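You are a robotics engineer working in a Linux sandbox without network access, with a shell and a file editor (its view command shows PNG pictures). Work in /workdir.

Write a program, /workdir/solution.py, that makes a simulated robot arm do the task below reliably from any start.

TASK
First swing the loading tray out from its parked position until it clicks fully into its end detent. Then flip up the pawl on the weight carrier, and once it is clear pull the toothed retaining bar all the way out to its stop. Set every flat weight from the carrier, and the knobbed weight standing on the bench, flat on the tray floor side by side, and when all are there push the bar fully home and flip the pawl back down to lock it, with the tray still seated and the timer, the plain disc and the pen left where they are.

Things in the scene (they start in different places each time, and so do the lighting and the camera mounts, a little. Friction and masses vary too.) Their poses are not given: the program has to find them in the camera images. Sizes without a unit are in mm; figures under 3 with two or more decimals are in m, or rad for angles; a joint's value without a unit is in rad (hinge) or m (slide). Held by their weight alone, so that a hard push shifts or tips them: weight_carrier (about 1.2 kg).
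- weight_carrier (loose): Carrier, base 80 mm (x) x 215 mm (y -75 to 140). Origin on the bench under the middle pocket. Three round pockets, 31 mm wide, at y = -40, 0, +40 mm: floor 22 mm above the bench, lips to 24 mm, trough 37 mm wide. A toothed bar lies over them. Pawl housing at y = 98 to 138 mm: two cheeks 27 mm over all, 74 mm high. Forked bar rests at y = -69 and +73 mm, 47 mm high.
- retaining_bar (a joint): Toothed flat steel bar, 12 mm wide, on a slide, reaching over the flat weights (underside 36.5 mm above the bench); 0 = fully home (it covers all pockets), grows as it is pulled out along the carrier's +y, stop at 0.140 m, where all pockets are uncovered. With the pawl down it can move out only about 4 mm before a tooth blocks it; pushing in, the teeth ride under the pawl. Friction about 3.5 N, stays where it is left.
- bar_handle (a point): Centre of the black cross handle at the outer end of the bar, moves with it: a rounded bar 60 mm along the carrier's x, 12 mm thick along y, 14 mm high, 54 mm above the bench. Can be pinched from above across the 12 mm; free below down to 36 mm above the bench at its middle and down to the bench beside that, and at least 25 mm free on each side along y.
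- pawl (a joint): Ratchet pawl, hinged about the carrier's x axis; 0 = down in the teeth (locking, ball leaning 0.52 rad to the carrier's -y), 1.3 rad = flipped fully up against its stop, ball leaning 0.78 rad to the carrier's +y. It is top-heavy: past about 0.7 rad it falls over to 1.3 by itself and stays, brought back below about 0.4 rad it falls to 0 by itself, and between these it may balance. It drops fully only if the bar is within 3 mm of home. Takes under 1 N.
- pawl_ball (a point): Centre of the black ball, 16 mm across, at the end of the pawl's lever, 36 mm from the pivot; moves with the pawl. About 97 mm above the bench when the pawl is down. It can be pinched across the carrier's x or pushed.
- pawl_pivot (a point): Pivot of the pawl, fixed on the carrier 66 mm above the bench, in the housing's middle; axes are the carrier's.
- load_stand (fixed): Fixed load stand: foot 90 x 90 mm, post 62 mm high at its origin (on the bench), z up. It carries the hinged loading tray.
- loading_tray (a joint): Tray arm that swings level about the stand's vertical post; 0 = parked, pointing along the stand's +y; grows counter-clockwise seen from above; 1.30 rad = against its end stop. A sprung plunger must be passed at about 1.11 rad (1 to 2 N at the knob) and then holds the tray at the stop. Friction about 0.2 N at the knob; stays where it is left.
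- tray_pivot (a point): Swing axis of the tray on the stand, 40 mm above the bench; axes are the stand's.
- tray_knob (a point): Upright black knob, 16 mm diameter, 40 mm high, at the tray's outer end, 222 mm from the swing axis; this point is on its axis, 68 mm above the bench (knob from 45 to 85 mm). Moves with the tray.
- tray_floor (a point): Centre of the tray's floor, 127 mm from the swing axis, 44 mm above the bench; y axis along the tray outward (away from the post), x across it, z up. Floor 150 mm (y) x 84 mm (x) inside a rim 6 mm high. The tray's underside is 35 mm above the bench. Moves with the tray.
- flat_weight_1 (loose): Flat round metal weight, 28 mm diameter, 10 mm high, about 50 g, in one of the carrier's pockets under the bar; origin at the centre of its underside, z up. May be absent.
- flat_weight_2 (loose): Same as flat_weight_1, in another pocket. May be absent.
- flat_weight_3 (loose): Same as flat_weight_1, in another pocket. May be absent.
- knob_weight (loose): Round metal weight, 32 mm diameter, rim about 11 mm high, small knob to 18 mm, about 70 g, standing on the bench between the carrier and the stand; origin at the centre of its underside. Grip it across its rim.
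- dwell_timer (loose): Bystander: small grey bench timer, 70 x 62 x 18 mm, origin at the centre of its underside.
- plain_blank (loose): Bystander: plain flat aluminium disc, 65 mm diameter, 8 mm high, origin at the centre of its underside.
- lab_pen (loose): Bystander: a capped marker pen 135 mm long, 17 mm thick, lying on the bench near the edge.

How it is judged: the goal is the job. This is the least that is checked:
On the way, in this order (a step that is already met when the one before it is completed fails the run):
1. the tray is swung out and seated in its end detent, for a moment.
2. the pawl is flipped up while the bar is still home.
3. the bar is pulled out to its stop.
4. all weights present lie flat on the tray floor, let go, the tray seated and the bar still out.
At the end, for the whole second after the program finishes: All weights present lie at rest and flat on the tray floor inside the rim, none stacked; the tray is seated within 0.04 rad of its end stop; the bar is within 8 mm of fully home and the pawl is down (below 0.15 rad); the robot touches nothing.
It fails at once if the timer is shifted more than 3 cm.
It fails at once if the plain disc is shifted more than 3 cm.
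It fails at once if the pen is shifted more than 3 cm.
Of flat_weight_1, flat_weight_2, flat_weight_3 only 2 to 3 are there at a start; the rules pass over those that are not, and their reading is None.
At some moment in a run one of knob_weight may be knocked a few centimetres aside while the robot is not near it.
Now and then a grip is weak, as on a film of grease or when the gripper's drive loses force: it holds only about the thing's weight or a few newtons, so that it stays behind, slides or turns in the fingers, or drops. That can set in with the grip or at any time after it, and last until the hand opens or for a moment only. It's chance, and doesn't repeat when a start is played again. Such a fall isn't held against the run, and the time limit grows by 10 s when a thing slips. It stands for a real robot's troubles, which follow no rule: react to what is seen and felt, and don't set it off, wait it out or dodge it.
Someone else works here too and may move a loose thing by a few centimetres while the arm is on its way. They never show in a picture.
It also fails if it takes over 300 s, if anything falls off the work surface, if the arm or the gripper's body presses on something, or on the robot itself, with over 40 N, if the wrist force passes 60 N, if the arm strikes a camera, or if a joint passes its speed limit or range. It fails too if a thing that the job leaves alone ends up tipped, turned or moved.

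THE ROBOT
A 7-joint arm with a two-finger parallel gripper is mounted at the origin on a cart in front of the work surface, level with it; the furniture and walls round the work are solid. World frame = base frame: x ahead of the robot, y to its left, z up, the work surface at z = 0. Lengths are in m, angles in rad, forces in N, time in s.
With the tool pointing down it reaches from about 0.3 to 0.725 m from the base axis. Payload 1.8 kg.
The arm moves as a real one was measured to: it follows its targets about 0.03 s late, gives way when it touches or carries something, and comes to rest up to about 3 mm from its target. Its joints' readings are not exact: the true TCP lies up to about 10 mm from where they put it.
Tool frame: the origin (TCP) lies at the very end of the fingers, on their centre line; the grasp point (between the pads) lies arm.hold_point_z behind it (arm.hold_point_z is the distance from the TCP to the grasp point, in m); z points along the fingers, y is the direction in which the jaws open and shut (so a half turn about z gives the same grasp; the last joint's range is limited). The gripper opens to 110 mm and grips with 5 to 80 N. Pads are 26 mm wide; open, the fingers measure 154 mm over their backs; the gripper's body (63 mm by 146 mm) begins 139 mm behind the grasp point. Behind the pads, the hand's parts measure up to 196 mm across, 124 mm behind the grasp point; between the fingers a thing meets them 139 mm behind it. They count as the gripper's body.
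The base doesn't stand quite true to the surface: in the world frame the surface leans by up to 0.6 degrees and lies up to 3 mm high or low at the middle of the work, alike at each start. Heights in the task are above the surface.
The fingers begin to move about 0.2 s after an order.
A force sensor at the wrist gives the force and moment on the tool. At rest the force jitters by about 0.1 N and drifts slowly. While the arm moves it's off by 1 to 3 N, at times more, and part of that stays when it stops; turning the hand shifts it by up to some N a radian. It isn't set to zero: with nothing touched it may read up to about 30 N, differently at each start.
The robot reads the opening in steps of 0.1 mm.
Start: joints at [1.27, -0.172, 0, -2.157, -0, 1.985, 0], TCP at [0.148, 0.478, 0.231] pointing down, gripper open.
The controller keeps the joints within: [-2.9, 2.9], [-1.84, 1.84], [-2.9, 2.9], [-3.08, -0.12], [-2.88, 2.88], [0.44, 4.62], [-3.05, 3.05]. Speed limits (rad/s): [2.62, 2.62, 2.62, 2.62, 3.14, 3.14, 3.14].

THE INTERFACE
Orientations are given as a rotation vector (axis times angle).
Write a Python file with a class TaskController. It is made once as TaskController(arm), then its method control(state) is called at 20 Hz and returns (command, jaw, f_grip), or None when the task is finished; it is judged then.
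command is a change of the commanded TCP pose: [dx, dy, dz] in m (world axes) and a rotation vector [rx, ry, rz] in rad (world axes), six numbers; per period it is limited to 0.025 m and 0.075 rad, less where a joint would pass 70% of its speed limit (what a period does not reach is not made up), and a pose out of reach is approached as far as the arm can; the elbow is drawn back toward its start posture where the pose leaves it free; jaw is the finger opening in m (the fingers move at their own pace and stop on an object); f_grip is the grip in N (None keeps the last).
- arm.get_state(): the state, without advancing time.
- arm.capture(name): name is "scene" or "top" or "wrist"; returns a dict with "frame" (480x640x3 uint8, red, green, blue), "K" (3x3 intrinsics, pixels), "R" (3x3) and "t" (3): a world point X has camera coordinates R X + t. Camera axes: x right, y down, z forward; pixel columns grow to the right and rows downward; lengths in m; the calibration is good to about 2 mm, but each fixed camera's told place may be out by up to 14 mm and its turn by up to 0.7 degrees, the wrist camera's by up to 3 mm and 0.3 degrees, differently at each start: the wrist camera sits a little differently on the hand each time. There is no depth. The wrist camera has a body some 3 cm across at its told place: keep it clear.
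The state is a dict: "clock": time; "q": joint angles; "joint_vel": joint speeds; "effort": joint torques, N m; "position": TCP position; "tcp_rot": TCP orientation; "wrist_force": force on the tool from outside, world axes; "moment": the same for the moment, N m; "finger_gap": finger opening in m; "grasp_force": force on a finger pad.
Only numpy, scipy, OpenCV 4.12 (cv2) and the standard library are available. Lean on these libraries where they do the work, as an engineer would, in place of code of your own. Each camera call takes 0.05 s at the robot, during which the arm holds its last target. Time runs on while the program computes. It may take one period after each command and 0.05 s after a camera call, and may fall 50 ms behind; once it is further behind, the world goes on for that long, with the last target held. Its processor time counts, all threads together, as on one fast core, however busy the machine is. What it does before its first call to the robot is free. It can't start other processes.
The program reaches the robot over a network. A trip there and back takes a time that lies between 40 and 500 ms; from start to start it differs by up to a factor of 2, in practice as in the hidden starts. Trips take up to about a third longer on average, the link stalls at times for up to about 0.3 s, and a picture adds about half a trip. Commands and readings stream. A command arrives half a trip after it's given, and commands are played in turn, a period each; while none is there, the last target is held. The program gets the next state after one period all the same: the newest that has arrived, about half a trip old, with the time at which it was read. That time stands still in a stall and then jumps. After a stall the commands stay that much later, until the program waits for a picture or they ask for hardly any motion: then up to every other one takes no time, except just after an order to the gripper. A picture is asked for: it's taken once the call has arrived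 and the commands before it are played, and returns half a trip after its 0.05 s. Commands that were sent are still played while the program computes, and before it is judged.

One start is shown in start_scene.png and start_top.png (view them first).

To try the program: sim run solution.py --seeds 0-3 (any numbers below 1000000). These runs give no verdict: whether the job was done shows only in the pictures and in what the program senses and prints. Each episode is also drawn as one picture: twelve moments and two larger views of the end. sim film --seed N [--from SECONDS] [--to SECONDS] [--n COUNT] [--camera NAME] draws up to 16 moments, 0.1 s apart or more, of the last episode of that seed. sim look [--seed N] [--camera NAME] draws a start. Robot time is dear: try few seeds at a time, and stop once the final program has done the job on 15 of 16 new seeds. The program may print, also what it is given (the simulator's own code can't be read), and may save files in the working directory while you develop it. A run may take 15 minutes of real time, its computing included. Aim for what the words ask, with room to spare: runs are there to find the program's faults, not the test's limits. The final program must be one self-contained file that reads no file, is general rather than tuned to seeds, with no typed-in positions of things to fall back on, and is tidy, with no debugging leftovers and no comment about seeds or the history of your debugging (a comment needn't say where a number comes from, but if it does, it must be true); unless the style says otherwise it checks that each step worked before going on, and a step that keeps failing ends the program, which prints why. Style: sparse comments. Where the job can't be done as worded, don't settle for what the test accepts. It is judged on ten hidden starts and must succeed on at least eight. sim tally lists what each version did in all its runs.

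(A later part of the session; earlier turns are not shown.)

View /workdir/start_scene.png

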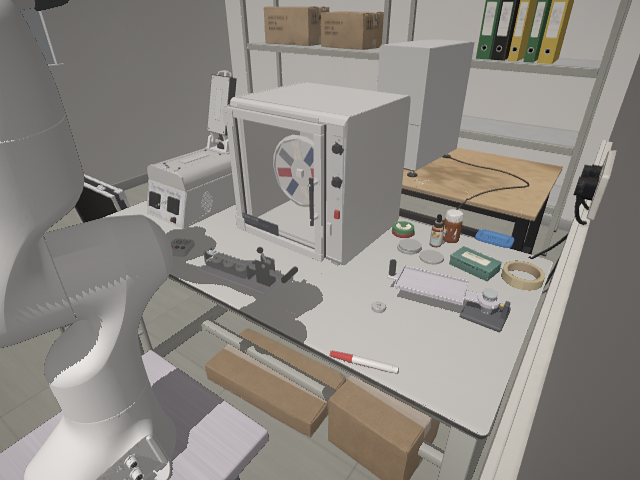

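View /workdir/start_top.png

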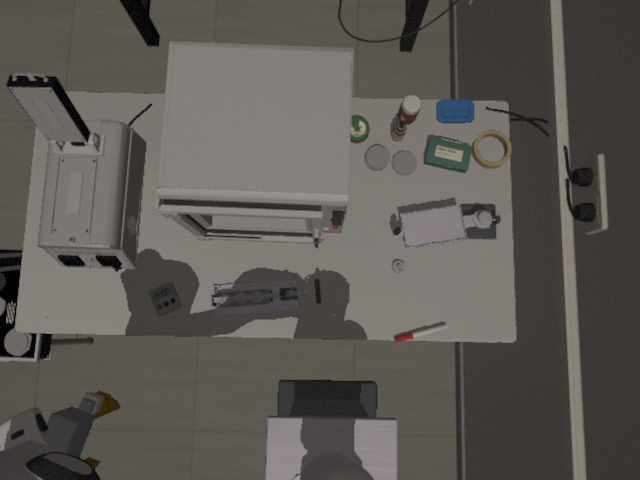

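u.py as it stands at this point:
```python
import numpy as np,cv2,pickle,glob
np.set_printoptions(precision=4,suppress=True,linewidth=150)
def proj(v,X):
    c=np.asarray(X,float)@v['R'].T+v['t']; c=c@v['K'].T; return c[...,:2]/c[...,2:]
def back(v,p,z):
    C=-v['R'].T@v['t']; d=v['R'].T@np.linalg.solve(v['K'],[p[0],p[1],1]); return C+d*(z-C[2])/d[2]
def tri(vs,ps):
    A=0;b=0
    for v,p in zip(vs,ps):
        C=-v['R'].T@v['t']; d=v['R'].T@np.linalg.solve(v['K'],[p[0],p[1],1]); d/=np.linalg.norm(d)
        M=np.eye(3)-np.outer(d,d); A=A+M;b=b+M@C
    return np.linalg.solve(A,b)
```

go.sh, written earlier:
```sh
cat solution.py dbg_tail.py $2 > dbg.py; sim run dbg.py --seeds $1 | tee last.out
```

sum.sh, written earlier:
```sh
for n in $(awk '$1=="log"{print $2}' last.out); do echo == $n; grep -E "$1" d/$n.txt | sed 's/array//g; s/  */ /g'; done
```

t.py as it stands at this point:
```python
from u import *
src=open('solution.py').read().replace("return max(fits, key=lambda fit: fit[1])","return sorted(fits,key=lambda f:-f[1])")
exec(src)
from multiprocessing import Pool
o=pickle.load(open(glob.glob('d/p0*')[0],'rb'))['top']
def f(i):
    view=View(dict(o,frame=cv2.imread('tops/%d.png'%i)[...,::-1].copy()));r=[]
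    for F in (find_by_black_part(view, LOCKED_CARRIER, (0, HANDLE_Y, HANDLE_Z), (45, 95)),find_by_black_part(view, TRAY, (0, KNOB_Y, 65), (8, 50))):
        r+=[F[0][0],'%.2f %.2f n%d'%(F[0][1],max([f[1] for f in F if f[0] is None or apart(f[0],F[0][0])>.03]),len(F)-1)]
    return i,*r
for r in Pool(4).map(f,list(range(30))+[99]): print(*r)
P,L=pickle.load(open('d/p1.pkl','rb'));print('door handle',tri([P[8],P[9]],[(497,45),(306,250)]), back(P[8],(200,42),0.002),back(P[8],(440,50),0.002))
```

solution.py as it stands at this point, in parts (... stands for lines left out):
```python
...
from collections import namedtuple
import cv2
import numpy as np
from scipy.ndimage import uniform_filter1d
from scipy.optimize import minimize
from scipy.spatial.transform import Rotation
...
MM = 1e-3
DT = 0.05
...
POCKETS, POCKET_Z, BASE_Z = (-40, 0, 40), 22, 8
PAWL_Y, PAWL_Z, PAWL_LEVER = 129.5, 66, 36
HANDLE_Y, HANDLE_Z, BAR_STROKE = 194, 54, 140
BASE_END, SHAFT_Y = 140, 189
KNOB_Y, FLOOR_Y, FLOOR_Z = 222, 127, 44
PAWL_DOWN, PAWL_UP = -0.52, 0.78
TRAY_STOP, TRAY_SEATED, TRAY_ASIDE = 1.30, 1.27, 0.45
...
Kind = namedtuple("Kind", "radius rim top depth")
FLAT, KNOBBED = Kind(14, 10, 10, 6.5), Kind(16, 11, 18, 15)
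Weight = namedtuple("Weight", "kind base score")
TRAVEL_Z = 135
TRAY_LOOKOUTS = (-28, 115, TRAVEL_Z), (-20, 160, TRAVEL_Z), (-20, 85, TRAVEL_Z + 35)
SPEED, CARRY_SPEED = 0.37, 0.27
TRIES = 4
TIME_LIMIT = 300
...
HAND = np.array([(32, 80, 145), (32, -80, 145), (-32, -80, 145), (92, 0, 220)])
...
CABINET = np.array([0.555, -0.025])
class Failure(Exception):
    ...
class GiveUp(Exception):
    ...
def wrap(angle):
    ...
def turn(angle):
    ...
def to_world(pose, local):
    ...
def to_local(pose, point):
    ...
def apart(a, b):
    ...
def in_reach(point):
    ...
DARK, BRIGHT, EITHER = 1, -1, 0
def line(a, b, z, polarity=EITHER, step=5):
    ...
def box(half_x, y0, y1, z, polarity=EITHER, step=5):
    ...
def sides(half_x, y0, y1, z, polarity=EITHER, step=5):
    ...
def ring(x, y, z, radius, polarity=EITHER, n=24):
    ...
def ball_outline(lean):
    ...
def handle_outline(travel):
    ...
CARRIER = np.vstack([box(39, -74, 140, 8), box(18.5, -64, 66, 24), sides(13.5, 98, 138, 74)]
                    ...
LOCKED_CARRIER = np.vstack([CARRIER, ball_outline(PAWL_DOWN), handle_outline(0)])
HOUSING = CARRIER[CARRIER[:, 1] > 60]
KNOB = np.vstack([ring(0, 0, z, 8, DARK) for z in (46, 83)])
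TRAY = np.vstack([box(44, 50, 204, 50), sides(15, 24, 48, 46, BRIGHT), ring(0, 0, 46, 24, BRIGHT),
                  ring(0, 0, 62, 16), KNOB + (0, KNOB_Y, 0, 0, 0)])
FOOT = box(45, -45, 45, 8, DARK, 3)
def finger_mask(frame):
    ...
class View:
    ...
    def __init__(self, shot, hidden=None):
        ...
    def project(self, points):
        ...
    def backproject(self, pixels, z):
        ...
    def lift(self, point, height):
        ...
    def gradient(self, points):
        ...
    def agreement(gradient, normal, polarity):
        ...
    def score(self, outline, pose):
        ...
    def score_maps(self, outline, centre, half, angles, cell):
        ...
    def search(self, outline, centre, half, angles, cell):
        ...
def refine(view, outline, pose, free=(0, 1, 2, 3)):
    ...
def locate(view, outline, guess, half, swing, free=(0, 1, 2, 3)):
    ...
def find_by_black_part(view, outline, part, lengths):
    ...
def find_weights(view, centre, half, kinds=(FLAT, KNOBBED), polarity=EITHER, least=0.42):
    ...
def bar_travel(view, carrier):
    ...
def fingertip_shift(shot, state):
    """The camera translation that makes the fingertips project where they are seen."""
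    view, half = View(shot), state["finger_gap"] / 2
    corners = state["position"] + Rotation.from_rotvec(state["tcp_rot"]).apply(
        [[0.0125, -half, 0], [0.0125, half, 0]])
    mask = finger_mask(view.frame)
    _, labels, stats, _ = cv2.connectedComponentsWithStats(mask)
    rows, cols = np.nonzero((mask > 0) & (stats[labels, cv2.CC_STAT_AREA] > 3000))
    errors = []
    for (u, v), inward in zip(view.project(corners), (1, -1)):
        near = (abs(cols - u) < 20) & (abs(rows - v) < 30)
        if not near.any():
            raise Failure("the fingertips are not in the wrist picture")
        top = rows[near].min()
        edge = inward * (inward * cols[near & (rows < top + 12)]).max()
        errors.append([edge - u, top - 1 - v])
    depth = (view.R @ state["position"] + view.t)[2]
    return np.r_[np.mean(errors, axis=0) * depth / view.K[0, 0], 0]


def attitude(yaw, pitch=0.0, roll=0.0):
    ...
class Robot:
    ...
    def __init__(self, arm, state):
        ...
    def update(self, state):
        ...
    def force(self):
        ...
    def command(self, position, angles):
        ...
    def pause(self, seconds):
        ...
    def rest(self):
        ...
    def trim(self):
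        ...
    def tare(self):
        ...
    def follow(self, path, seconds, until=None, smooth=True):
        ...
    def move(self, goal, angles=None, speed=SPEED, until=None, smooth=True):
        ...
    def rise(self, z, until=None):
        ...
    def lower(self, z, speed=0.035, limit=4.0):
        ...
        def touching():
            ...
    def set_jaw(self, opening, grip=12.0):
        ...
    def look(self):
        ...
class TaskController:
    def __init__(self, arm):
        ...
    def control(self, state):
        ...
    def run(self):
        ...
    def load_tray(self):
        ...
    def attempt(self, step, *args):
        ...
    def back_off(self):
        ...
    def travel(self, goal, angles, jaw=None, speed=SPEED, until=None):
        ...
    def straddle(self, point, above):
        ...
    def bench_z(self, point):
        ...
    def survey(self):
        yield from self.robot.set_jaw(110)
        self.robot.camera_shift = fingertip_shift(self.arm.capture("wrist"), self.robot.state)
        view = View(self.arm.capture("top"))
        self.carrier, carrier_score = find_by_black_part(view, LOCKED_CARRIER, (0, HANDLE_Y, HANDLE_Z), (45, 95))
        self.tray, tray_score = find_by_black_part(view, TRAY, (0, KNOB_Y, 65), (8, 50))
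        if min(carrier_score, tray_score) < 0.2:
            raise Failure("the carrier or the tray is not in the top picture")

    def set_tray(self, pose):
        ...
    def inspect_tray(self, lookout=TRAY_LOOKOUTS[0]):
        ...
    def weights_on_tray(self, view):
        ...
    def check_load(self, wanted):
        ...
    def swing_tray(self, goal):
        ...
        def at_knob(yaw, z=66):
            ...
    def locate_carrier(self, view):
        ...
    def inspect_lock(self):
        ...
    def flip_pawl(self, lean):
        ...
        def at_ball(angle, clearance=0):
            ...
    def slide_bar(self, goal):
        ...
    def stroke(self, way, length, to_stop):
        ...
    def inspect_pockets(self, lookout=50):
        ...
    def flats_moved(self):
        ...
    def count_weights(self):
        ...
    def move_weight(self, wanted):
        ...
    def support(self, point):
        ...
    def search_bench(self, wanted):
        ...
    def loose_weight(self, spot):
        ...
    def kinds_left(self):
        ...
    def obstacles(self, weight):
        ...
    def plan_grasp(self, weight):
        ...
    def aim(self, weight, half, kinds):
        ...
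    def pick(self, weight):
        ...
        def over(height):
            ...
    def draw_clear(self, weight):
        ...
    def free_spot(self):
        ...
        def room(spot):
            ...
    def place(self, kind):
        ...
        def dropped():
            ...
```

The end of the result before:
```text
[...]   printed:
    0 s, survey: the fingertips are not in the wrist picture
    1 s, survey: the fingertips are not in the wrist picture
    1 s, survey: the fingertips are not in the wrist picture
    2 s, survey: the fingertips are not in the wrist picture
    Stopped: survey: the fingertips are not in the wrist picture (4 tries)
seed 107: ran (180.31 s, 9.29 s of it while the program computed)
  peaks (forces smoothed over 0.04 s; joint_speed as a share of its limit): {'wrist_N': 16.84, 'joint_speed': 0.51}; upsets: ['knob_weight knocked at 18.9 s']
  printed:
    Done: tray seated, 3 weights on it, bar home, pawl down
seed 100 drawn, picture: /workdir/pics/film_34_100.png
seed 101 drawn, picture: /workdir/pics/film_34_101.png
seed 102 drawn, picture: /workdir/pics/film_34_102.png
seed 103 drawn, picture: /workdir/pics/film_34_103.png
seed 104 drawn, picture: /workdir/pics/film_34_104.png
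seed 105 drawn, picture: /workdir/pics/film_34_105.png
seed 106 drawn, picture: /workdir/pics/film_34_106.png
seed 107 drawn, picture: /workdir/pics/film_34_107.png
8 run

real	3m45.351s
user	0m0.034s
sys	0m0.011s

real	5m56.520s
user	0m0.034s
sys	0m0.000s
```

```bash
cd /workdir; mkdir -p wr; for s in $(seq 100 139); do cp $(sim look --seed $s --camera wrist | awk '{print $2}') wr/$s.png; done
cat > w.py <<'E'
from u import *
from solution import *
A=[]
for s in range(100,140):
    f=cv2.imread('wr/%d.png'%s);m=finger_mask(f[...,::-1].copy());h=cv2.cvtColor(cv2.blur(f,(5,5)),cv2.COLOR_BGR2HSV)
    print(s,h[275,232],h[275,445],h[240,232],h[240,440],h[80,560])
    cv2.drawContours(f,cv2.findContours(m,1,1)[0],-1,(0,255,0));c=f[215:335,170:530].copy();cv2.putText(c,str(s),(0,15),0,.5,(0,0,255));A.append(c)
cv2.imwrite('m.png',np.vstack([np.hstack(A[k:k+5]) for k in range(0,40,5)]))
E
python3 w.py
```

View /workdir/m.png

```text
100 [ 17 174  85] [ 17 158  71] [ 27  39 130] [ 27  39 131] [ 17  42 211]
101 [ 19 221  68] [ 19 220  65] [ 25  30 143] [ 26  30 143] [ 18  23 219]
102 [ 19 221  97] [ 19 219  77] [ 20  39 130] [ 20  41 131] [ 15  27 189]
103 [ 17 163  89] [ 17 129  71] [ 23  23 145] [ 25  23 145] [ 23  10 232]
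104 [ 17 163  89] [ 17 157  91] [ 21  36 136] [ 21  37 137] [ 17  25 196]
105 [ 18 222  77] [ 18 219  64] [ 23  22 142] [ 20  21 143] [ 18  19 225]
106 [ 16 123  93] [ 17 145  79] [ 18  41 137] [ 20  39 138] [ 14  25 212]
107 [ 18 224  57] [ 18 226  62] [ 23  17 117] [ 23  17 118] [ 15  25 201]
108 [ 17 156  85] [ 17 144  78] [ 21  43 143] [ 22  41 143] [ 18  28 210]
109 [ 19 221  74] [ 19 219  70] [ 20  39 144] [ 19  39 144] [ 17  25 214]
110 [ 18 228 103] [ 18 225  76] [ 18  50 132] [ 19  48 132] [ 15  37 195]
111 [ 17 200  98] [ 17 205 159] [ 19  65 138] [ 19  66 139] [ 17  53 205]
112 [ 18 225  95] [ 18 225  95] [ 20  47 142] [ 19  48 143] [ 15  36 217]
113 [ 18 221  74] [ 19 220  73] [ 21  27 149] [ 21  27 149] [ 16  15 228]
114 [ 18 223  79] [ 18 221  68] [ 25  20 142] [ 25  20 143] [ 25  13 238]
115 [ 19 229  58] [ 18 224  66] [ 21  20 129] [ 24  20 130] [ 18  20 225]
116 [ 18 222  69] [ 18 221  67] [ 21  18 139] [ 19  20 141] [ 18  27 229]
117 [ 18 219  78] [ 19 219  77] [ 19  43 148] [ 20  43 148] [ 16  29 131]
118 [ 18 217  73] [ 19 223  71] [ 21  23 147] [ 21  22 148] [ 17  18 229]
119 [ 19 221  91] [ 19 219  77] [ 22  33 147] [ 22  31 147] [ 15  21 219]
120 [ 18 221  60] [ 19 226  62] [ 25  21 131] [ 23  23 133] [ 17  18 221]
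121 [ 18 212  84] [ 18 211  81] [ 18  31 141] [ 18  32 142] [ 10  18 207]
122 [ 18 229  69] [ 19 229  68] [ 19  48 132] [ 19  48 133] [ 18  37 199]
123 [ 19 228  94] [ 19 227  74] [ 21  42 116] [ 21  44 117] [ 17  31 173]
124 [ 18 220  73] [ 18 219  70] [ 20  48 143] [ 19  48 144] [ 15  38 209]
125 [ 18 229  58] [ 17 226  61] [ 28  27 131] [ 28  27 132] [ 18  40 223]
126 [ 19 225  68] [ 17 175  73] [ 25  34 137] [ 25  34 137] [ 17  30 210]
127 [ 19 219  93] [ 19 217  88] [ 23  30 143] [ 22  32 145] [ 16  16 206]
128 [ 19 216  65] [ 17 138  74] [ 23  31 130] [ 20  35 130] [ 17  18 196]
129 [ 17 150  75] [ 17 150  78] [ 20  44 139] [ 20  42 139] [ 18  31 197]
130 [ 19 222  86] [ 18 222  62] [ 21  28 146] [ 19  28 146] [ 17  10 226]
131 [ 17 176  61] [ 18 180  68] [ 28  30 126] [ 28  32 128] [ 18  37 201]
132 [ 18 222  86] [ 19 223  72] [ 26  41 143] [ 27  41 144] [ 17  38 140]
133 [ 18 228  85] [ 18 222  69] [ 19  21 133] [ 21  19 133] [ 15  36 213]
134 [ 17 126  87] [ 17 174  79] [ 27  38 140] [ 26  40 142] [ 19  39 223]
135 [ 18 226  78] [ 18 230 103] [ 19  64 140] [ 19  63 141] [ 17  50 223]
136 [ 17 159  64] [ 17 171  64] [ 22  29 130] [ 22  29 131] [ 17  24 221]
137 [ 18 228  65] [ 18 226  61] [ 21  20 130] [ 22  21 131] [ 16  35 223]
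138 [ 18 218  75] [ 18 218  76] [ 20  40 133] [ 20  42 134] [ 16  29 196]
139 [ 18 217  73] [ 18 218  68] [ 21  42 146] [ 21  42 146] [ 19  28 220]
```

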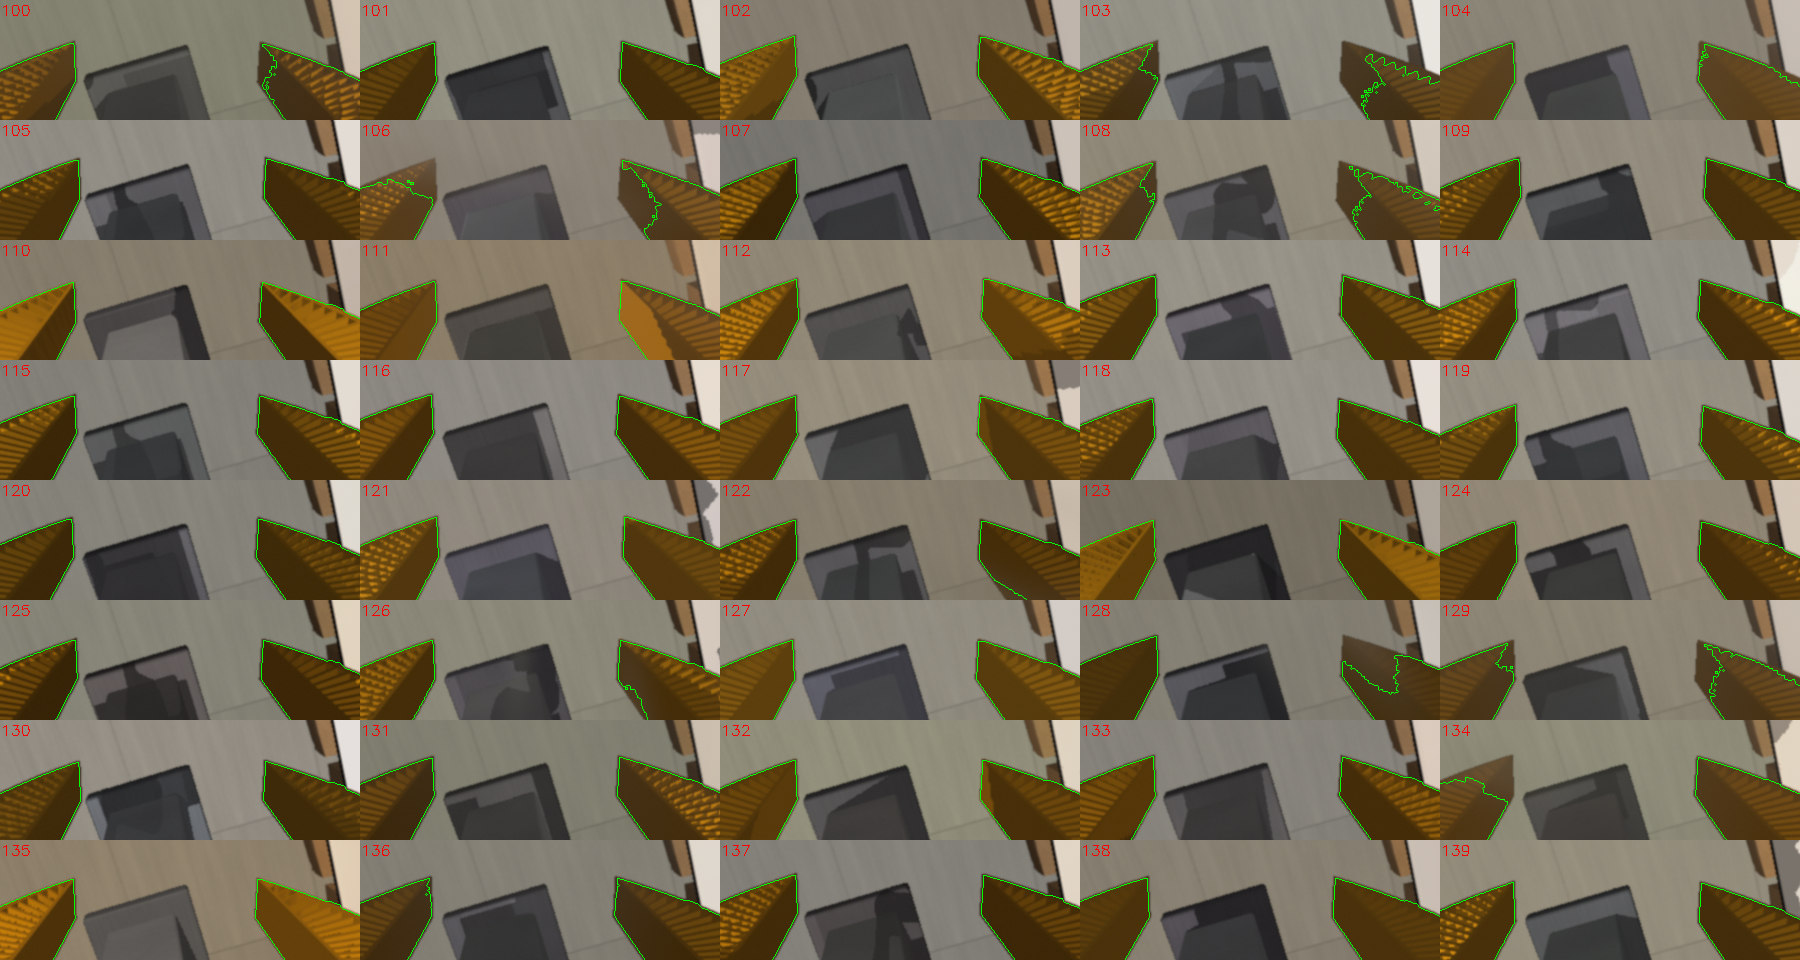

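```bash
cd /workdir; cp solution.py old.py; python3 - <<'E'
s=open('solution.py').read()
i=s.index("    mask = finger_mask(view.frame)");j=s.index("    depth = (view.R")
s=s[:i]+'''    errors = []
    for corner, inward in zip(view.project(corners), (1, -1)):
        u, v = corner.astype(int) - (16 + 6 * inward, 12)
        blue = cv2.GaussianBlur(view.frame[v:v + 42, u:u + 33, 2], (0, 0), 0.6)
        _, finger = cv2.threshold(blue, 0, 1, cv2.THRESH_BINARY_INV | cv2.THRESH_OTSU)
        rows, cols = np.nonzero(finger)
        if not 0.15 < finger.mean() < 0.75 or rows.min() == 0:
            raise Failure("the fingertips are not in the wrist picture")
        edge = inward * (inward * cols[rows < rows.min() + 12]).max()
        errors.append((u + edge, v + rows.min()) - corner)
'''+s[j:]
open('solution.py','w').write(s)
E
cat > w.py <<'E'
from u import *
import solution,old
o=pickle.load(open(glob.glob('d/p0*')[0],'rb'))
for s in range(100,140):
    v=dict(o['wrist'],frame=cv2.imread('wr/%d.png'%s)[...,::-1].copy());r=[]
    for m in(old,solution):
        try: r.append((m.fingertip_shift(v,o['st'])[:2]*1e3).round(1))
        except m.Failure: r.append('FAIL')
    print(s,*r)
E
python3 w.py | paste - - -; awk 'length>120' solution.py; grep -n "KNOB\b" solution.py
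```

```text
100 [0.7 2. ] [0.1 1.4]	101 [0.4 1.4] [0.4 1.4]	102 [ 0.1 -2.2] [-0.2 -2.5]
103 FAIL [1.9 1.1]	104 [0.4 2. ] [-0.2  1.1]	105 [ 2.9 -0.4] [ 2.9 -1. ]
106 FAIL [ 0.4 -0.1]	107 [ 0.7 -0.7] [ 0.7 -1. ]	108 [3.8 3.6] [-0.2  1.1]
109 [ 3.5 -0.7] [ 3.5 -1. ]	110 [0.4 1.1] [0.4 1.7]	111 [0.7 0.5] [1.  0.2]
112 [ 1.9 -0.7] [ 2.3 -0.7]	113 [ 1.  -2.5] [ 1.  -2.8]	114 [ 0.4 -0.1] [ 0.4 -0.1]
115 [-0.2 -2.5] [-0.2 -2.8]	116 [-1.4 -2.8] [-1.4 -3.1]	117 [ 0.1 -2.2] [ 0.4 -2.5]
118 [-0.5 -0.4] [-0.5 -0.7]	119 [1.  3.3] [1.  3.3]	120 [-1.1 -0.7] [-1.1 -1. ]
121 [ 2.3 -1.9] [ 2.3 -1.9]	122 [0.4 0.2] [ 0.4 -0.1]	123 [ 0.1 -0.1] [0.1 0.2]
124 [0.4 1.1] [0.4 0.8]	125 [ 1.3 -0.1] [ 1.  -0.4]	126 [-0.5 -0.1] [-0.5 -0.1]
127 [-0.8  0.2] [-0.8 -0.1]	128 [1.3 5.1] [ 1.6 -2.5]	129 [-0.8  2. ] [-1.1  0.5]
130 [3.2 0.8] [3.2 0.8]	131 [-0.8 -1.6] [-0.8 -1.9]	132 [ 1.  -0.1] [ 1.3 -0.1]
133 [ 0.1 -2.2] [ 0.1 -2.2]	134 FAIL [-1.7 -2.2]	135 [-1.1 -0.7] [-0.8 -0.4]
136 [-2.3 -1.3] [-2.3 -1.3]	137 [ 1.6 -3.1] [ 1.6 -3.4]	138 [-3.8 -1.3] [-3.8 -1.6]
139 [-0.2  1.4] [-0.2  1.4]		
112:KNOB = np.vstack([ring(0, 0, z, 8, DARK) for z in (46, 83)])
114:                  ring(0, 0, 62, 16), KNOB + (0, KNOB_Y, 0, 0, 0)])
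```

```bash
cd /workdir; for s in $(seq 100 147); do cp $(sim look --seed $s --camera top | awk '{print $2}') tops/$s.png; done; sed -i 's/list(range(30))+\[99\]/range(100,148)/; /door handle/d' t.py; python3 t.py | awk '{gsub(/\[ +/,"[");gsub(/ +\]/,"]");print $1,$2,$3,$6,$7,$9,$10,$13,$14}' | paste - -
```

```text
100 [0.4485 0.2918 0.55 0.21 [0.6938 -0.313 0.59 0.27	101 [0.4509 0.2714 0.59 0.00 [0.6509 -0.3081 0.54 0.20
102 [0.4295 0.2487 0.51 0.21 [0.7089 -0.3539 0.62 0.27	103 [0.4173 0.2659 0.55 0.08 [0.6802 -0.336 0.63 0.26
104 [0.4559 0.2643 0.61 0.00 [0.6898 -0.3424 0.56 0.26	105 [0.4471 0.2732 0.58 0.18 [0.6974 -0.357 0.65 0.28
106 [0.4457 0.2681 0.57 0.00 [0.6803 -0.3315 0.59 0.29	107 [0.4322 0.2554 0.52 0.17 [0.681 -0.3582 0.66 0.25
108 [0.4602 0.2637 0.62 0.22 [0.6641 -0.3704 0.63 0.26	109 [0.4231 0.284 0.62 0.11 [0.6587 -0.3551 0.66 0.28
110 [0.4449 0.2759 0.56 0.04 [0.6447 -0.3207 0.62 0.26	111 [0.4092 0.2303 0.55 0.19 [0.6928 -0.371 0.65 0.29
112 [0.4082 0.2632 0.58 0.18 [0.6527 -0.3537 0.65 0.23	113 [0.4438 0.257 0.57 0.00 [0.6785 -0.3151 0.59 0.26
114 [0.45 0.2475 0.51 0.14 [0.6842 -0.3365 0.66 0.25	115 [0.4369 0.265 0.52 0.13 [0.6497 -0.3582 0.66 0.26
116 [0.4202 0.3138 0.61 0.14 [0.659 -0.3158 0.64 0.24	117 [0.463 0.2411 0.51 0.00 [0.6746 -0.3576 0.61 0.18
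118 [0.4509 0.2996 0.57 0.05 [0.6637 -0.3415 0.56 0.26	119 [0.4436 0.292 0.58 0.05 [0.696 -0.3321 0.62 0.20
120 [0.4579 0.2639 0.54 0.13 [0.6951 -0.3133 0.65 0.25	121 [0.4395 0.2754 0.56 0.14 [0.6776 -0.2985 0.51 0.25
122 [0.454 0.2629 0.64 0.00 [0.713 -0.3209 0.64 0.21	123 [0.4626 0.2524 0.54 0.04 [0.6739 -0.322 0.60 0.22
124 [0.4244 0.2625 0.58 0.13 [0.6709 -0.3376 0.63 0.24	125 [0.4706 0.254 0.59 0.17 [0.6726 -0.3454 0.66 0.19
126 [0.4258 0.3046 0.59 0.08 [0.6805 -0.3344 0.66 0.23	127 [0.4338 0.2448 0.57 0.00 [0.6829 -0.3456 0.58 0.27
128 [0.4548 0.2704 0.59 0.17 [0.6872 -0.3258 0.61 0.25	129 [0.424 0.265 0.58 0.08 [0.6693 -0.3253 0.62 0.23
130 [0.4502 0.2628 0.59 0.14 [0.7168 -0.3155 0.58 0.27	131 [0.4642 0.2654 0.51 0.02 [0.6687 -0.3273 0.61 0.28
132 [0.445 0.3027 0.61 0.00 [0.6933 -0.3182 0.59 0.27	133 [0.4432 0.2655 0.57 0.00 [0.6819 -0.3433 0.64 0.28
134 [0.4365 0.2519 0.55 0.21 [0.6598 -0.345 0.65 0.23	135 [0.4613 0.2571 0.57 0.04 [0.6747 -0.3457 0.54 0.23
136 [0.4393 0.2583 0.55 0.18 [0.6899 -0.3287 0.62 0.24	137 [0.4565 0.2512 0.58 0.00 [0.6967 -0.341 0.67 0.24
138 [0.4314 0.2879 0.58 0.03 [0.679 -0.3233 0.50 0.20	139 [0.4222 0.2703 0.55 0.00 [0.6682 -0.3585 0.66 0.26
140 [0.4494 0.2968 0.65 0.20 [0.6845 -0.3173 0.66 0.26	141 [0.4282 0.3138 0.61 0.00 [0.6595 -0.3134 0.65 0.24
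142 [0.4098 0.271 0.56 0.00 [0.6742 -0.3033 0.66 0.25	143 [0.4461 0.2858 0.53 0.00 [0.7026 -0.3232 0.57 0.26
144 [0.4431 0.2555 0.57 0.00 [0.673 -0.3375 0.63 0.25	145 [0.468 0.2734 0.60 0.07 [0.7048 -0.3179 0.61 0.23
146 [0.4467 0.2581 0.53 0.00 [0.7082 -0.3411 0.54 0.26	147 [0.4374 0.2969 0.63 0.19 [0.6865 -0.3229 0.59 0.25
```

```bash
cd /workdir; sed -i 's/tray_score) < 0.2:/tray_score) < 0.33:/' solution.py; time sim run solution.py --seeds 200-207 | tee f1.out
```

```text
seed 200: ran (202.41 s, 11.48 s of it while the program computed)
  peaks (forces smoothed over 0.04 s; joint_speed as a share of its limit): {'wrist_N': 20.18, 'joint_speed': 0.53}
  printed:
    Done: tray seated, 4 weights on it, bar home, pawl down
seed 201: ran (178.02 s, 8.57 s of it while the program computed)
  peaks (forces smoothed over 0.04 s; joint_speed as a share of its limit): {'wrist_N': 16.85, 'joint_speed': 0.56}; upsets: ['knob_weight knocked at 40.9 s']
  printed:
    Done: tray seated, 3 weights on it, bar home, pawl down
seed 202: ran (176.36 s, 9.15 s of it while the program computed)
  peaks (forces smoothed over 0.04 s; joint_speed as a share of its limit): {'wrist_N': 17.36, 'joint_speed': 0.51}; upsets: ['knob_weight knocked at 20.5 s']
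  printed:
    Done: tray seated, 3 weights on it, bar home, pawl down
seed 203: ran (195.58 s, 10.29 s of it while the program computed)
  peaks (forces smoothed over 0.04 s; joint_speed as a share of its limit): {'wrist_N': 18.81, 'joint_speed': 0.52}; upsets: ['knob_weight was moved 23 mm at 6.6 s', 'knob_weight knocked at 24.8 s']
  printed:
    127 s, move_weight: the weight slipped out of the fingers
    Done: tray seated, 3 weights on it, bar home, pawl down
seed 204: ran (179.4 s, 8.8 s of it while the program computed)
  peaks (forces smoothed over 0.04 s; joint_speed as a share of its limit): {'wrist_N': 18.1, 'joint_speed': 0.53}; upsets: ['knob_weight knocked at 53.0 s']
  printed:
    Done: tray seated, 3 weights on it, bar home, pawl down
seed 205: ran (180.57 s, 9.09 s of it while the program computed)
  peaks (forces smoothed over 0.04 s; joint_speed as a share of its limit): {'wrist_N': 17.55, 'joint_speed': 0.52}; upsets: ['knob_weight was moved 21 mm at 5.2 s', 'knob_weight knocked at 46.9 s']
  printed:
    Done: tray seated, 3 weights on it, bar home, pawl down
seed 206: ran (200.21 s, 9.17 s of it while the program computed)
  peaks (forces smoothed over 0.04 s; joint_speed as a share of its limit): {'wrist_N': 17.31, 'joint_speed': 0.55}; upsets: ['knob_weight was moved 22 mm at 4.9 s', 'knob_weight knocked at 55.2 s']
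  printed:
    Done: tray seated, 4 weights on it, bar home, pawl down
seed 207: ran (176.47 s, 9.68 s of it while the program computed)
  peaks (forces smoothed over 0.04 s; joint_speed as a share of its limit): {'wrist_N': 16.89, 'joint_speed': 0.52}; upsets: ['knob_weight was moved 16 mm at 5.3 s', 'knob_weight knocked at 20.5 s']
  printed:
    Done: tray seated, 3 weights on it, bar home, pawl down
seed 200 drawn, picture: /workdir/pics/film_42_200.png
seed 201 drawn, picture: /workdir/pics/film_42_201.png
seed 202 drawn, picture: /workdir/pics/film_42_202.png
seed 203 drawn, picture: /workdir/pics/film_42_203.png
seed 204 drawn, picture: /workdir/pics/film_42_204.png
seed 205 drawn, picture: /workdir/pics/film_42_205.png
seed 206 drawn, picture: /workdir/pics/film_42_206.png
seed 207 drawn, picture: /workdir/pics/film_42_207.png
8 run

real	6m40.713s
user	0m0.036s
sys	0m0.005s
```

```bash
cd /workdir; time sim run solution.py --seeds 208-215 | tee f2.out
python3 - <<'E'
import cv2,glob,numpy as np
for n,ss in(('m.png',range(200,208)),('m2.png',range(208,216))):
    A=[]
    for s in ss:
        f=cv2.imread(glob.glob('pics/film_*_%d.png'%s)[-1])
        c=np.hstack([cv2.resize(f[755:955,140:490],(612,350)),cv2.resize(f[875:1015,715:915],(500,350),interpolation=cv2.INTER_CUBIC)]);cv2.putText(c,str(s),(5,25),0,.8,(0,0,255),2);A.append(c)
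    cv2.imwrite(n,np.vstack([np.hstack(A[k:k+2]) for k in range(0,8,2)]))
E
```

View /workdir/m.png

View /workdir/m2.png

```text
seed 208: ran (180.08 s, 8.81 s of it while the program computed)
  peaks (forces smoothed over 0.04 s; joint_speed as a share of its limit): {'wrist_N': 16.94, 'joint_speed': 0.51}; upsets: ['knob_weight knocked at 42.2 s']
  printed:
    Done: tray seated, 3 weights on it, bar home, pawl down
seed 209: ran (205.55 s, 9.97 s of it while the program computed)
  peaks (forces smoothed over 0.04 s; joint_speed as a share of its limit): {'wrist_N': 17.57, 'joint_speed': 0.52}
  printed:
    Done: tray seated, 4 weights on it, bar home, pawl down
seed 210: ran (212.42 s, 10.84 s of it while the program computed)
  peaks (forces smoothed over 0.04 s; joint_speed as a share of its limit): {'wrist_N': 17.35, 'joint_speed': 0.53}; upsets: ['knob_weight was moved 23 mm at 6.1 s', 'knob_weight knocked at 20.3 s']
  printed:
    144 s, move_weight: the weight slipped out of the fingers
    Done: tray seated, 4 weights on it, bar home, pawl down
seed 211: ran (177.69 s, 9.53 s of it while the program computed)
  peaks (forces smoothed over 0.04 s; joint_speed as a share of its limit): {'wrist_N': 17.32, 'joint_speed': 0.52}; upsets: ['knob_weight was moved 22 mm at 5.8 s', 'knob_weight knocked at 20.9 s']
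  printed:
    Done: tray seated, 3 weights on it, bar home, pawl down
seed 212: ran (179.38 s, 9.51 s of it while the program computed)
  peaks (forces smoothed over 0.04 s; joint_speed as a share of its limit): {'wrist_N': 16.96, 'joint_speed': 0.52}
  printed:
    Done: tray seated, 3 weights on it, bar home, pawl down
seed 213: ran (175.06 s, 9.43 s of it while the program computed)
  peaks (forces smoothed over 0.04 s; joint_speed as a share of its limit): {'wrist_N': 16.93, 'joint_speed': 0.53}
  printed:
    Done: tray seated, 3 weights on it, bar home, pawl down
seed 214: ran (174.71 s, 8.47 s of it while the program computed)
  peaks (forces smoothed over 0.04 s; joint_speed as a share of its limit): {'wrist_N': 16.89, 'joint_speed': 0.53}; upsets: ['knob_weight was moved 24 mm at 4.2 s', 'knob_weight knocked at 21.2 s']
  printed:
    Done: tray seated, 3 weights on it, bar home, pawl down
seed 215: ran (202.45 s, 10.33 s of it while the program computed)
  peaks (forces smoothed over 0.04 s; joint_speed as a share of its limit): {'wrist_N': 16.65, 'joint_speed': 0.5}; upsets: ['knob_weight was moved 25 mm at 5.6 s', 'knob_weight knocked at 39.9 s']
  printed:
    Done: tray seated, 4 weights on it, bar home, pawl down
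seed 208 drawn, picture: /workdir/pics/film_50_208.png
seed 209 drawn, picture: /workdir/pics/film_50_209.png
seed 210 drawn, picture: /workdir/pics/film_50_210.png
seed 211 drawn, picture: /workdir/pics/film_50_211.png
seed 212 drawn, picture: /workdir/pics/film_50_212.png
seed 213 drawn, picture: /workdir/pics/film_50_213.png
seed 214 drawn, picture: /workdir/pics/film_50_214.png
seed 215 drawn, picture: /workdir/pics/film_50_215.png
8 run

real	7m8.307s
user	0m0.035s
sys	0m0.012s
```

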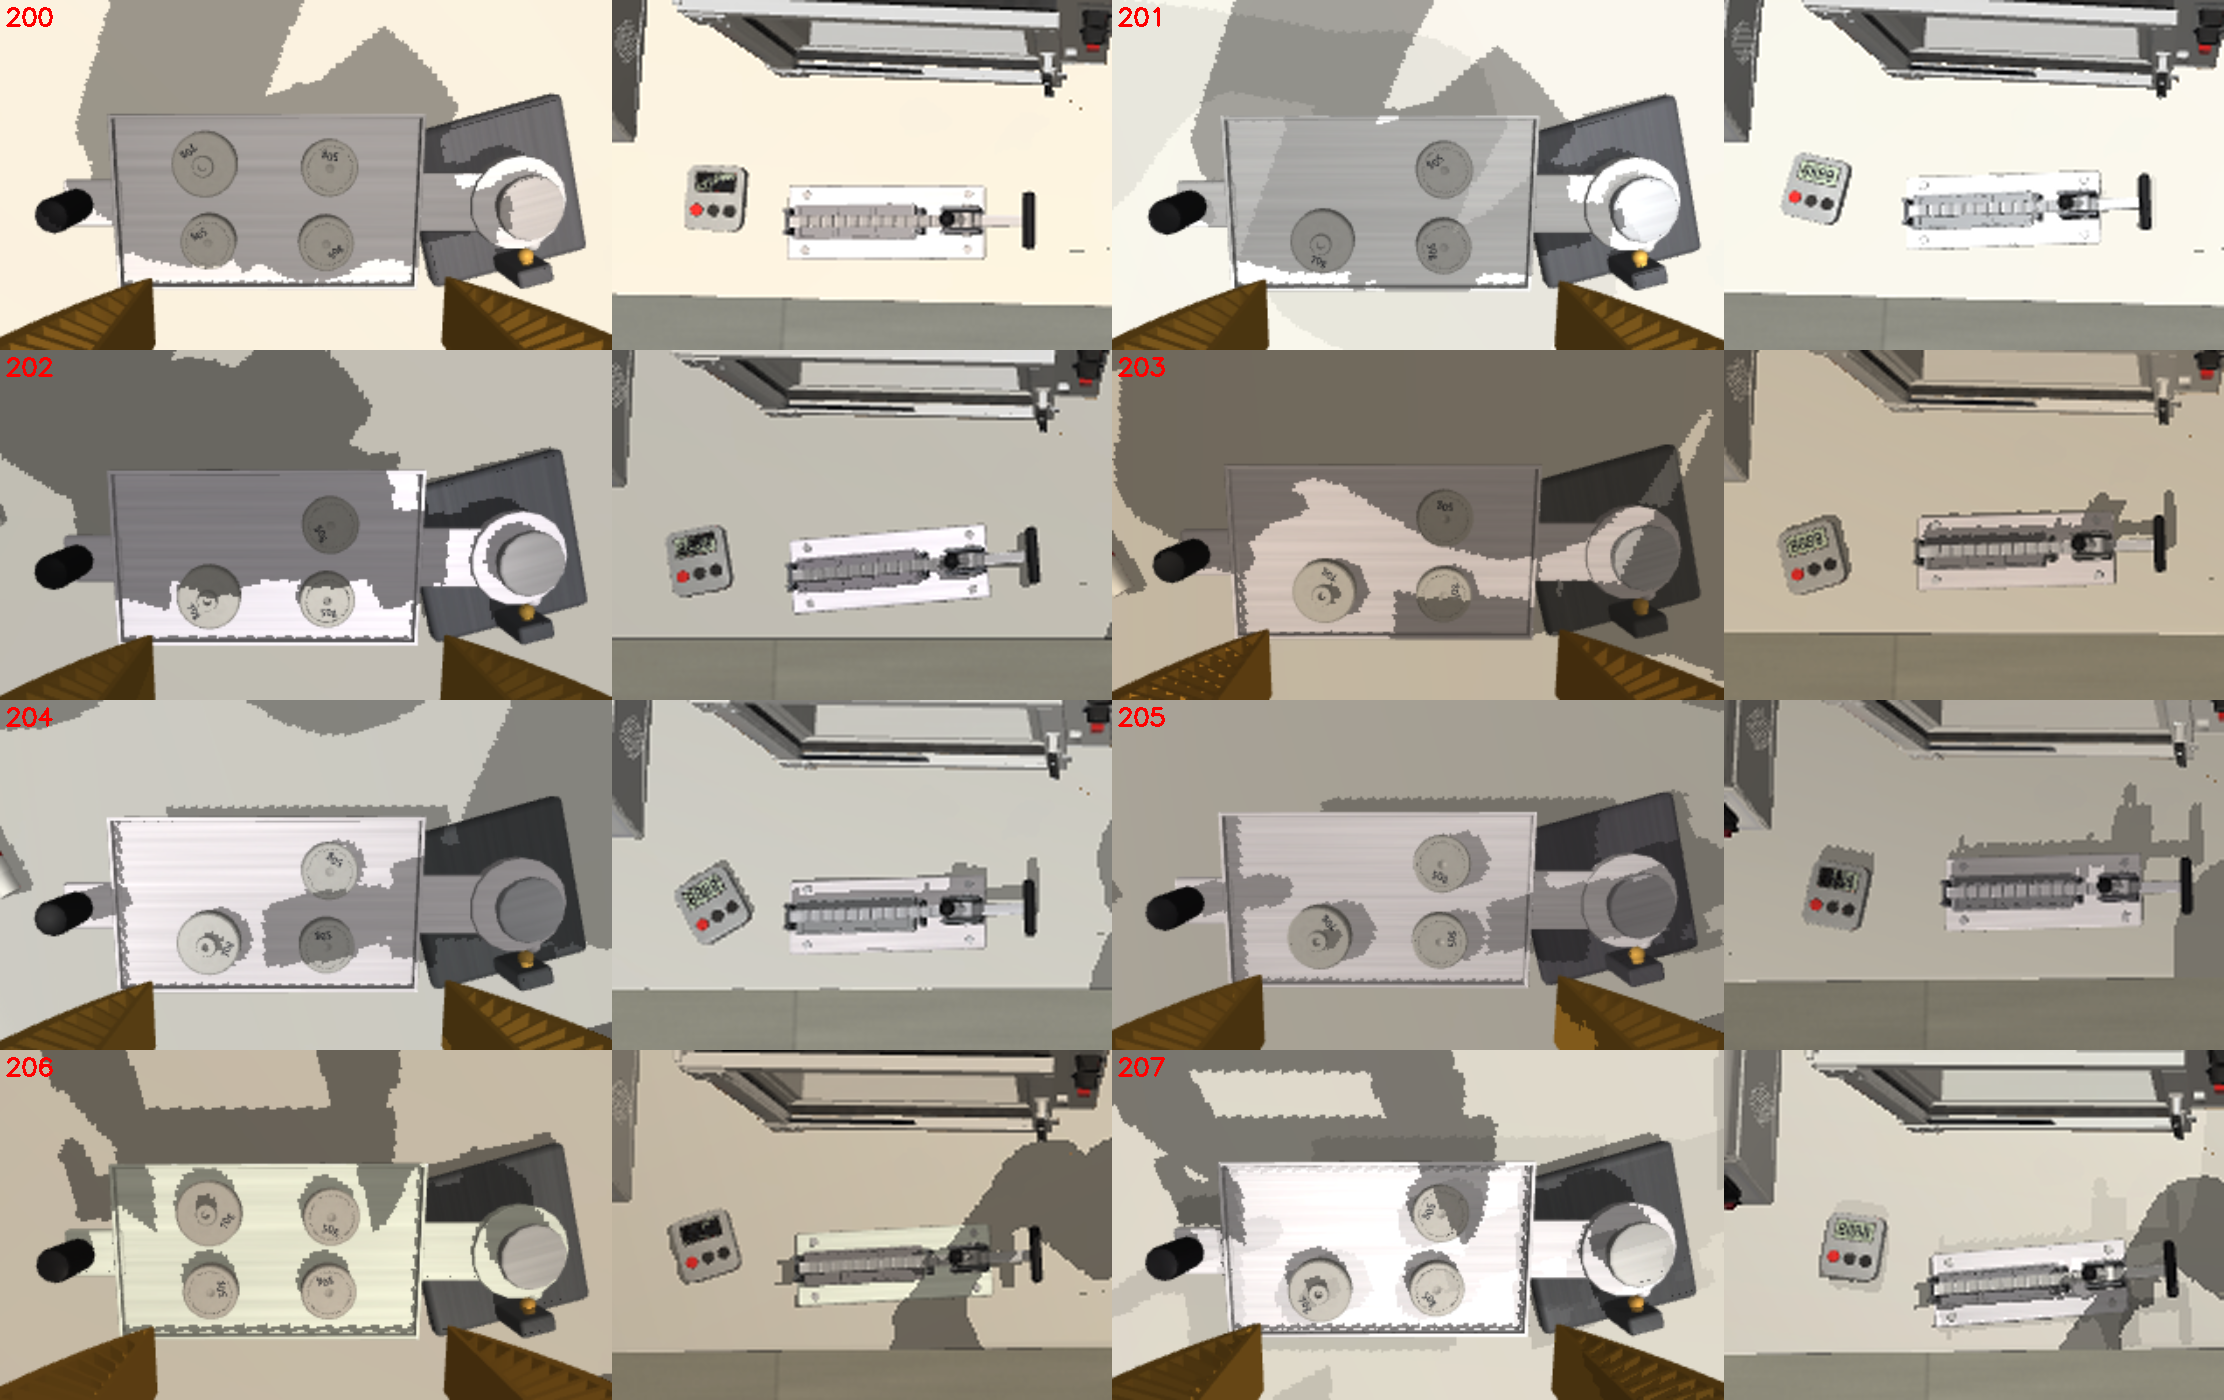

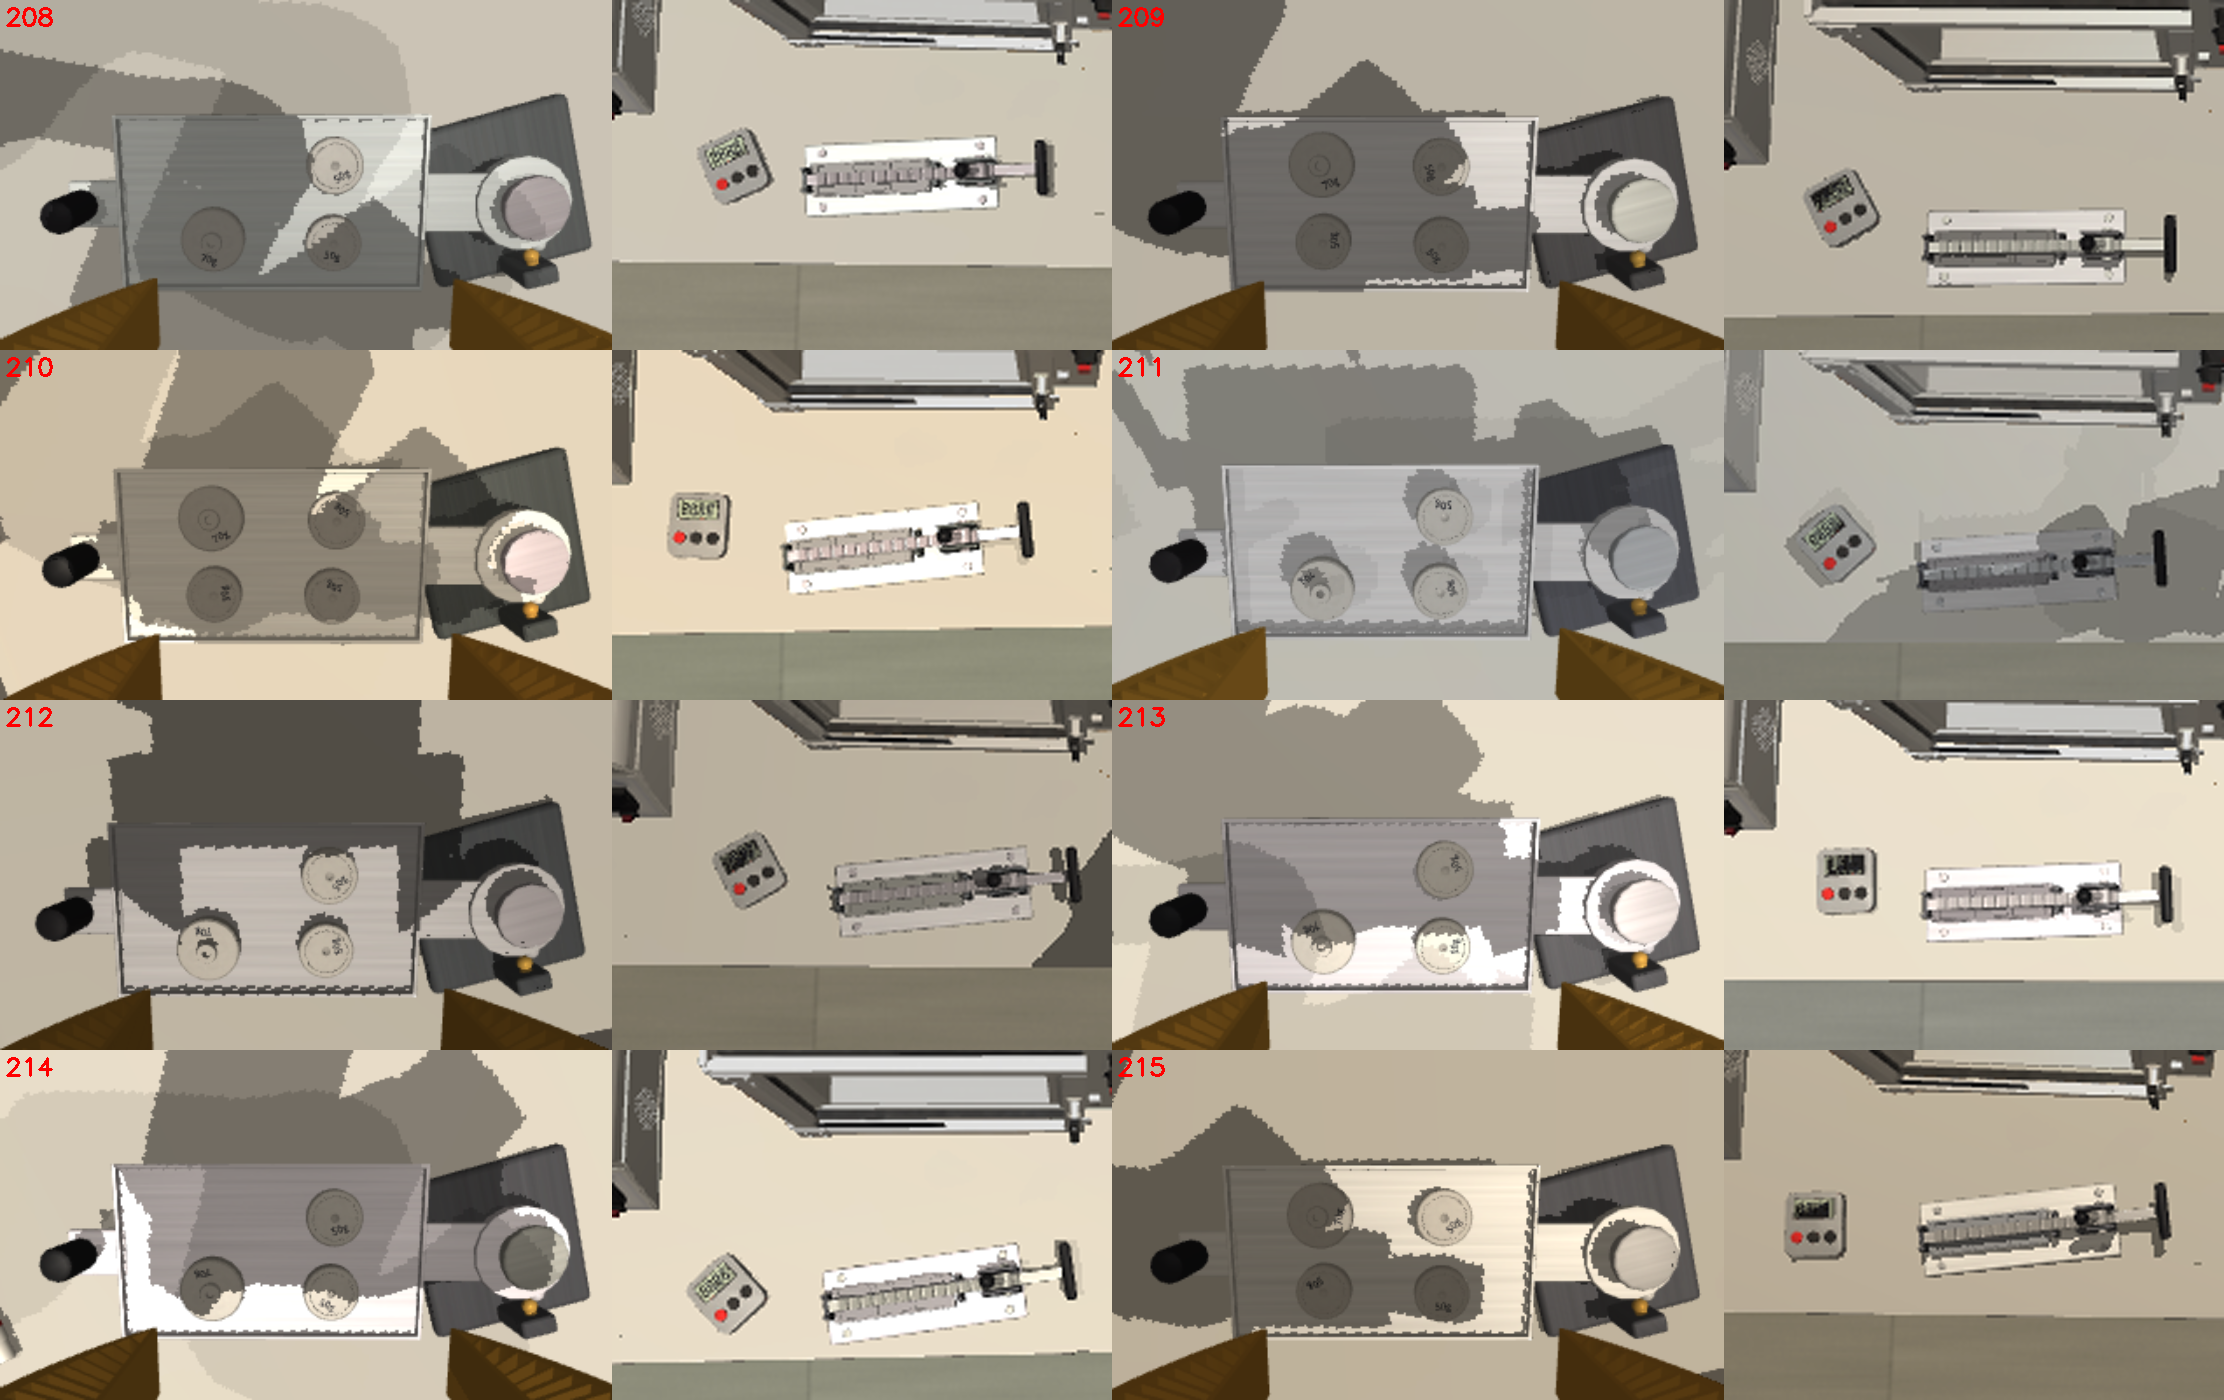

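```bash
cd /workdir; sim tally | tail -8; grep -nE "print|open\(|seed|pickle|#" solution.py; wc -l solution.py; rm -rf d tops wr __pycache__ a.py b.py t.py w.py u.py lg.py mont.py old.py vis.py base.py p0.py p1.py dbg*.py go.sh sum.sh *.out m.png m2.png; ls
```

```text
version 10, dbg.py: 4 runs, on seeds 3-6; peak wrist force 18 N, highest fall 0 mm, largest shift of a thing to be left alone 0 mm
version 11, dbg.py: 4 runs, on seeds 7-10; peak wrist force 19 N, highest fall 84 mm, largest shift of a thing to be left alone 0 mm
version 12, dbg.py: 4 runs, on seeds 4,9,11-12; peak wrist force 19 N, highest fall 95 mm, largest shift of a thing to be left alone 0 mm
version 13, dbg.py: 2 runs, on seeds 9,13; peak wrist force 18 N, highest fall 52 mm, largest shift of a thing to be left alone 0 mm
version 14, dbg.py: 2 runs, on seeds 13-14; peak wrist force 18 N, highest fall 93 mm, largest shift of a thing to be left alone 2 mm
version 15, dbg.py: 1 runs, on seeds 14; peak wrist force 17 N, highest fall 92 mm, largest shift of a thing to be left alone 0 mm
version 16, solution.py: 8 runs, on seeds 100-107; peak wrist force 19 N, highest fall 0 mm, largest shift of a thing to be left alone 0 mm
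version 17, solution.py as it stands: 16 runs, on seeds 200-215; peak wrist force 20 N, highest fall 0 mm, largest shift of a thing to be left alone 0 mm
15:# Part dimensions, in mm in the part's own frame.
24:# Radius, height of the rim and of the top, and how far below the top the fingertips grip (mm).
34:# Corners of the gripper's body and the camera: along the tool's x, across it, above the TCP (mm).
36:# Keep-out zone for the fixed cabinet: everything beyond this x and y (m).
73:# An outline has one row per edge point: x, y, z (mm), outward normal angle, polarity.
132:        # Averaging at double the angle merges the two flanks of a thin line into one edge.
219:    # Any long parallel edges fit the sides, so each group of edges must agree by itself.
418:        self.leads = []  # where weights that went astray were last known to be
426:            print(f"Stopped: {reason}")
428:            print(f"Done: tray seated, {len(self.on_tray)} weights on it, bar home, pawl down")
454:                print(f"{self.robot.state['clock']:.0f} s, {reason}")
750:        print("Looking for a weight under the tray")
845:        # The soft pads make the opening read several millimetres small.
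887 solution.py
pics
solution.py
start_scene.png
start_top.png
```

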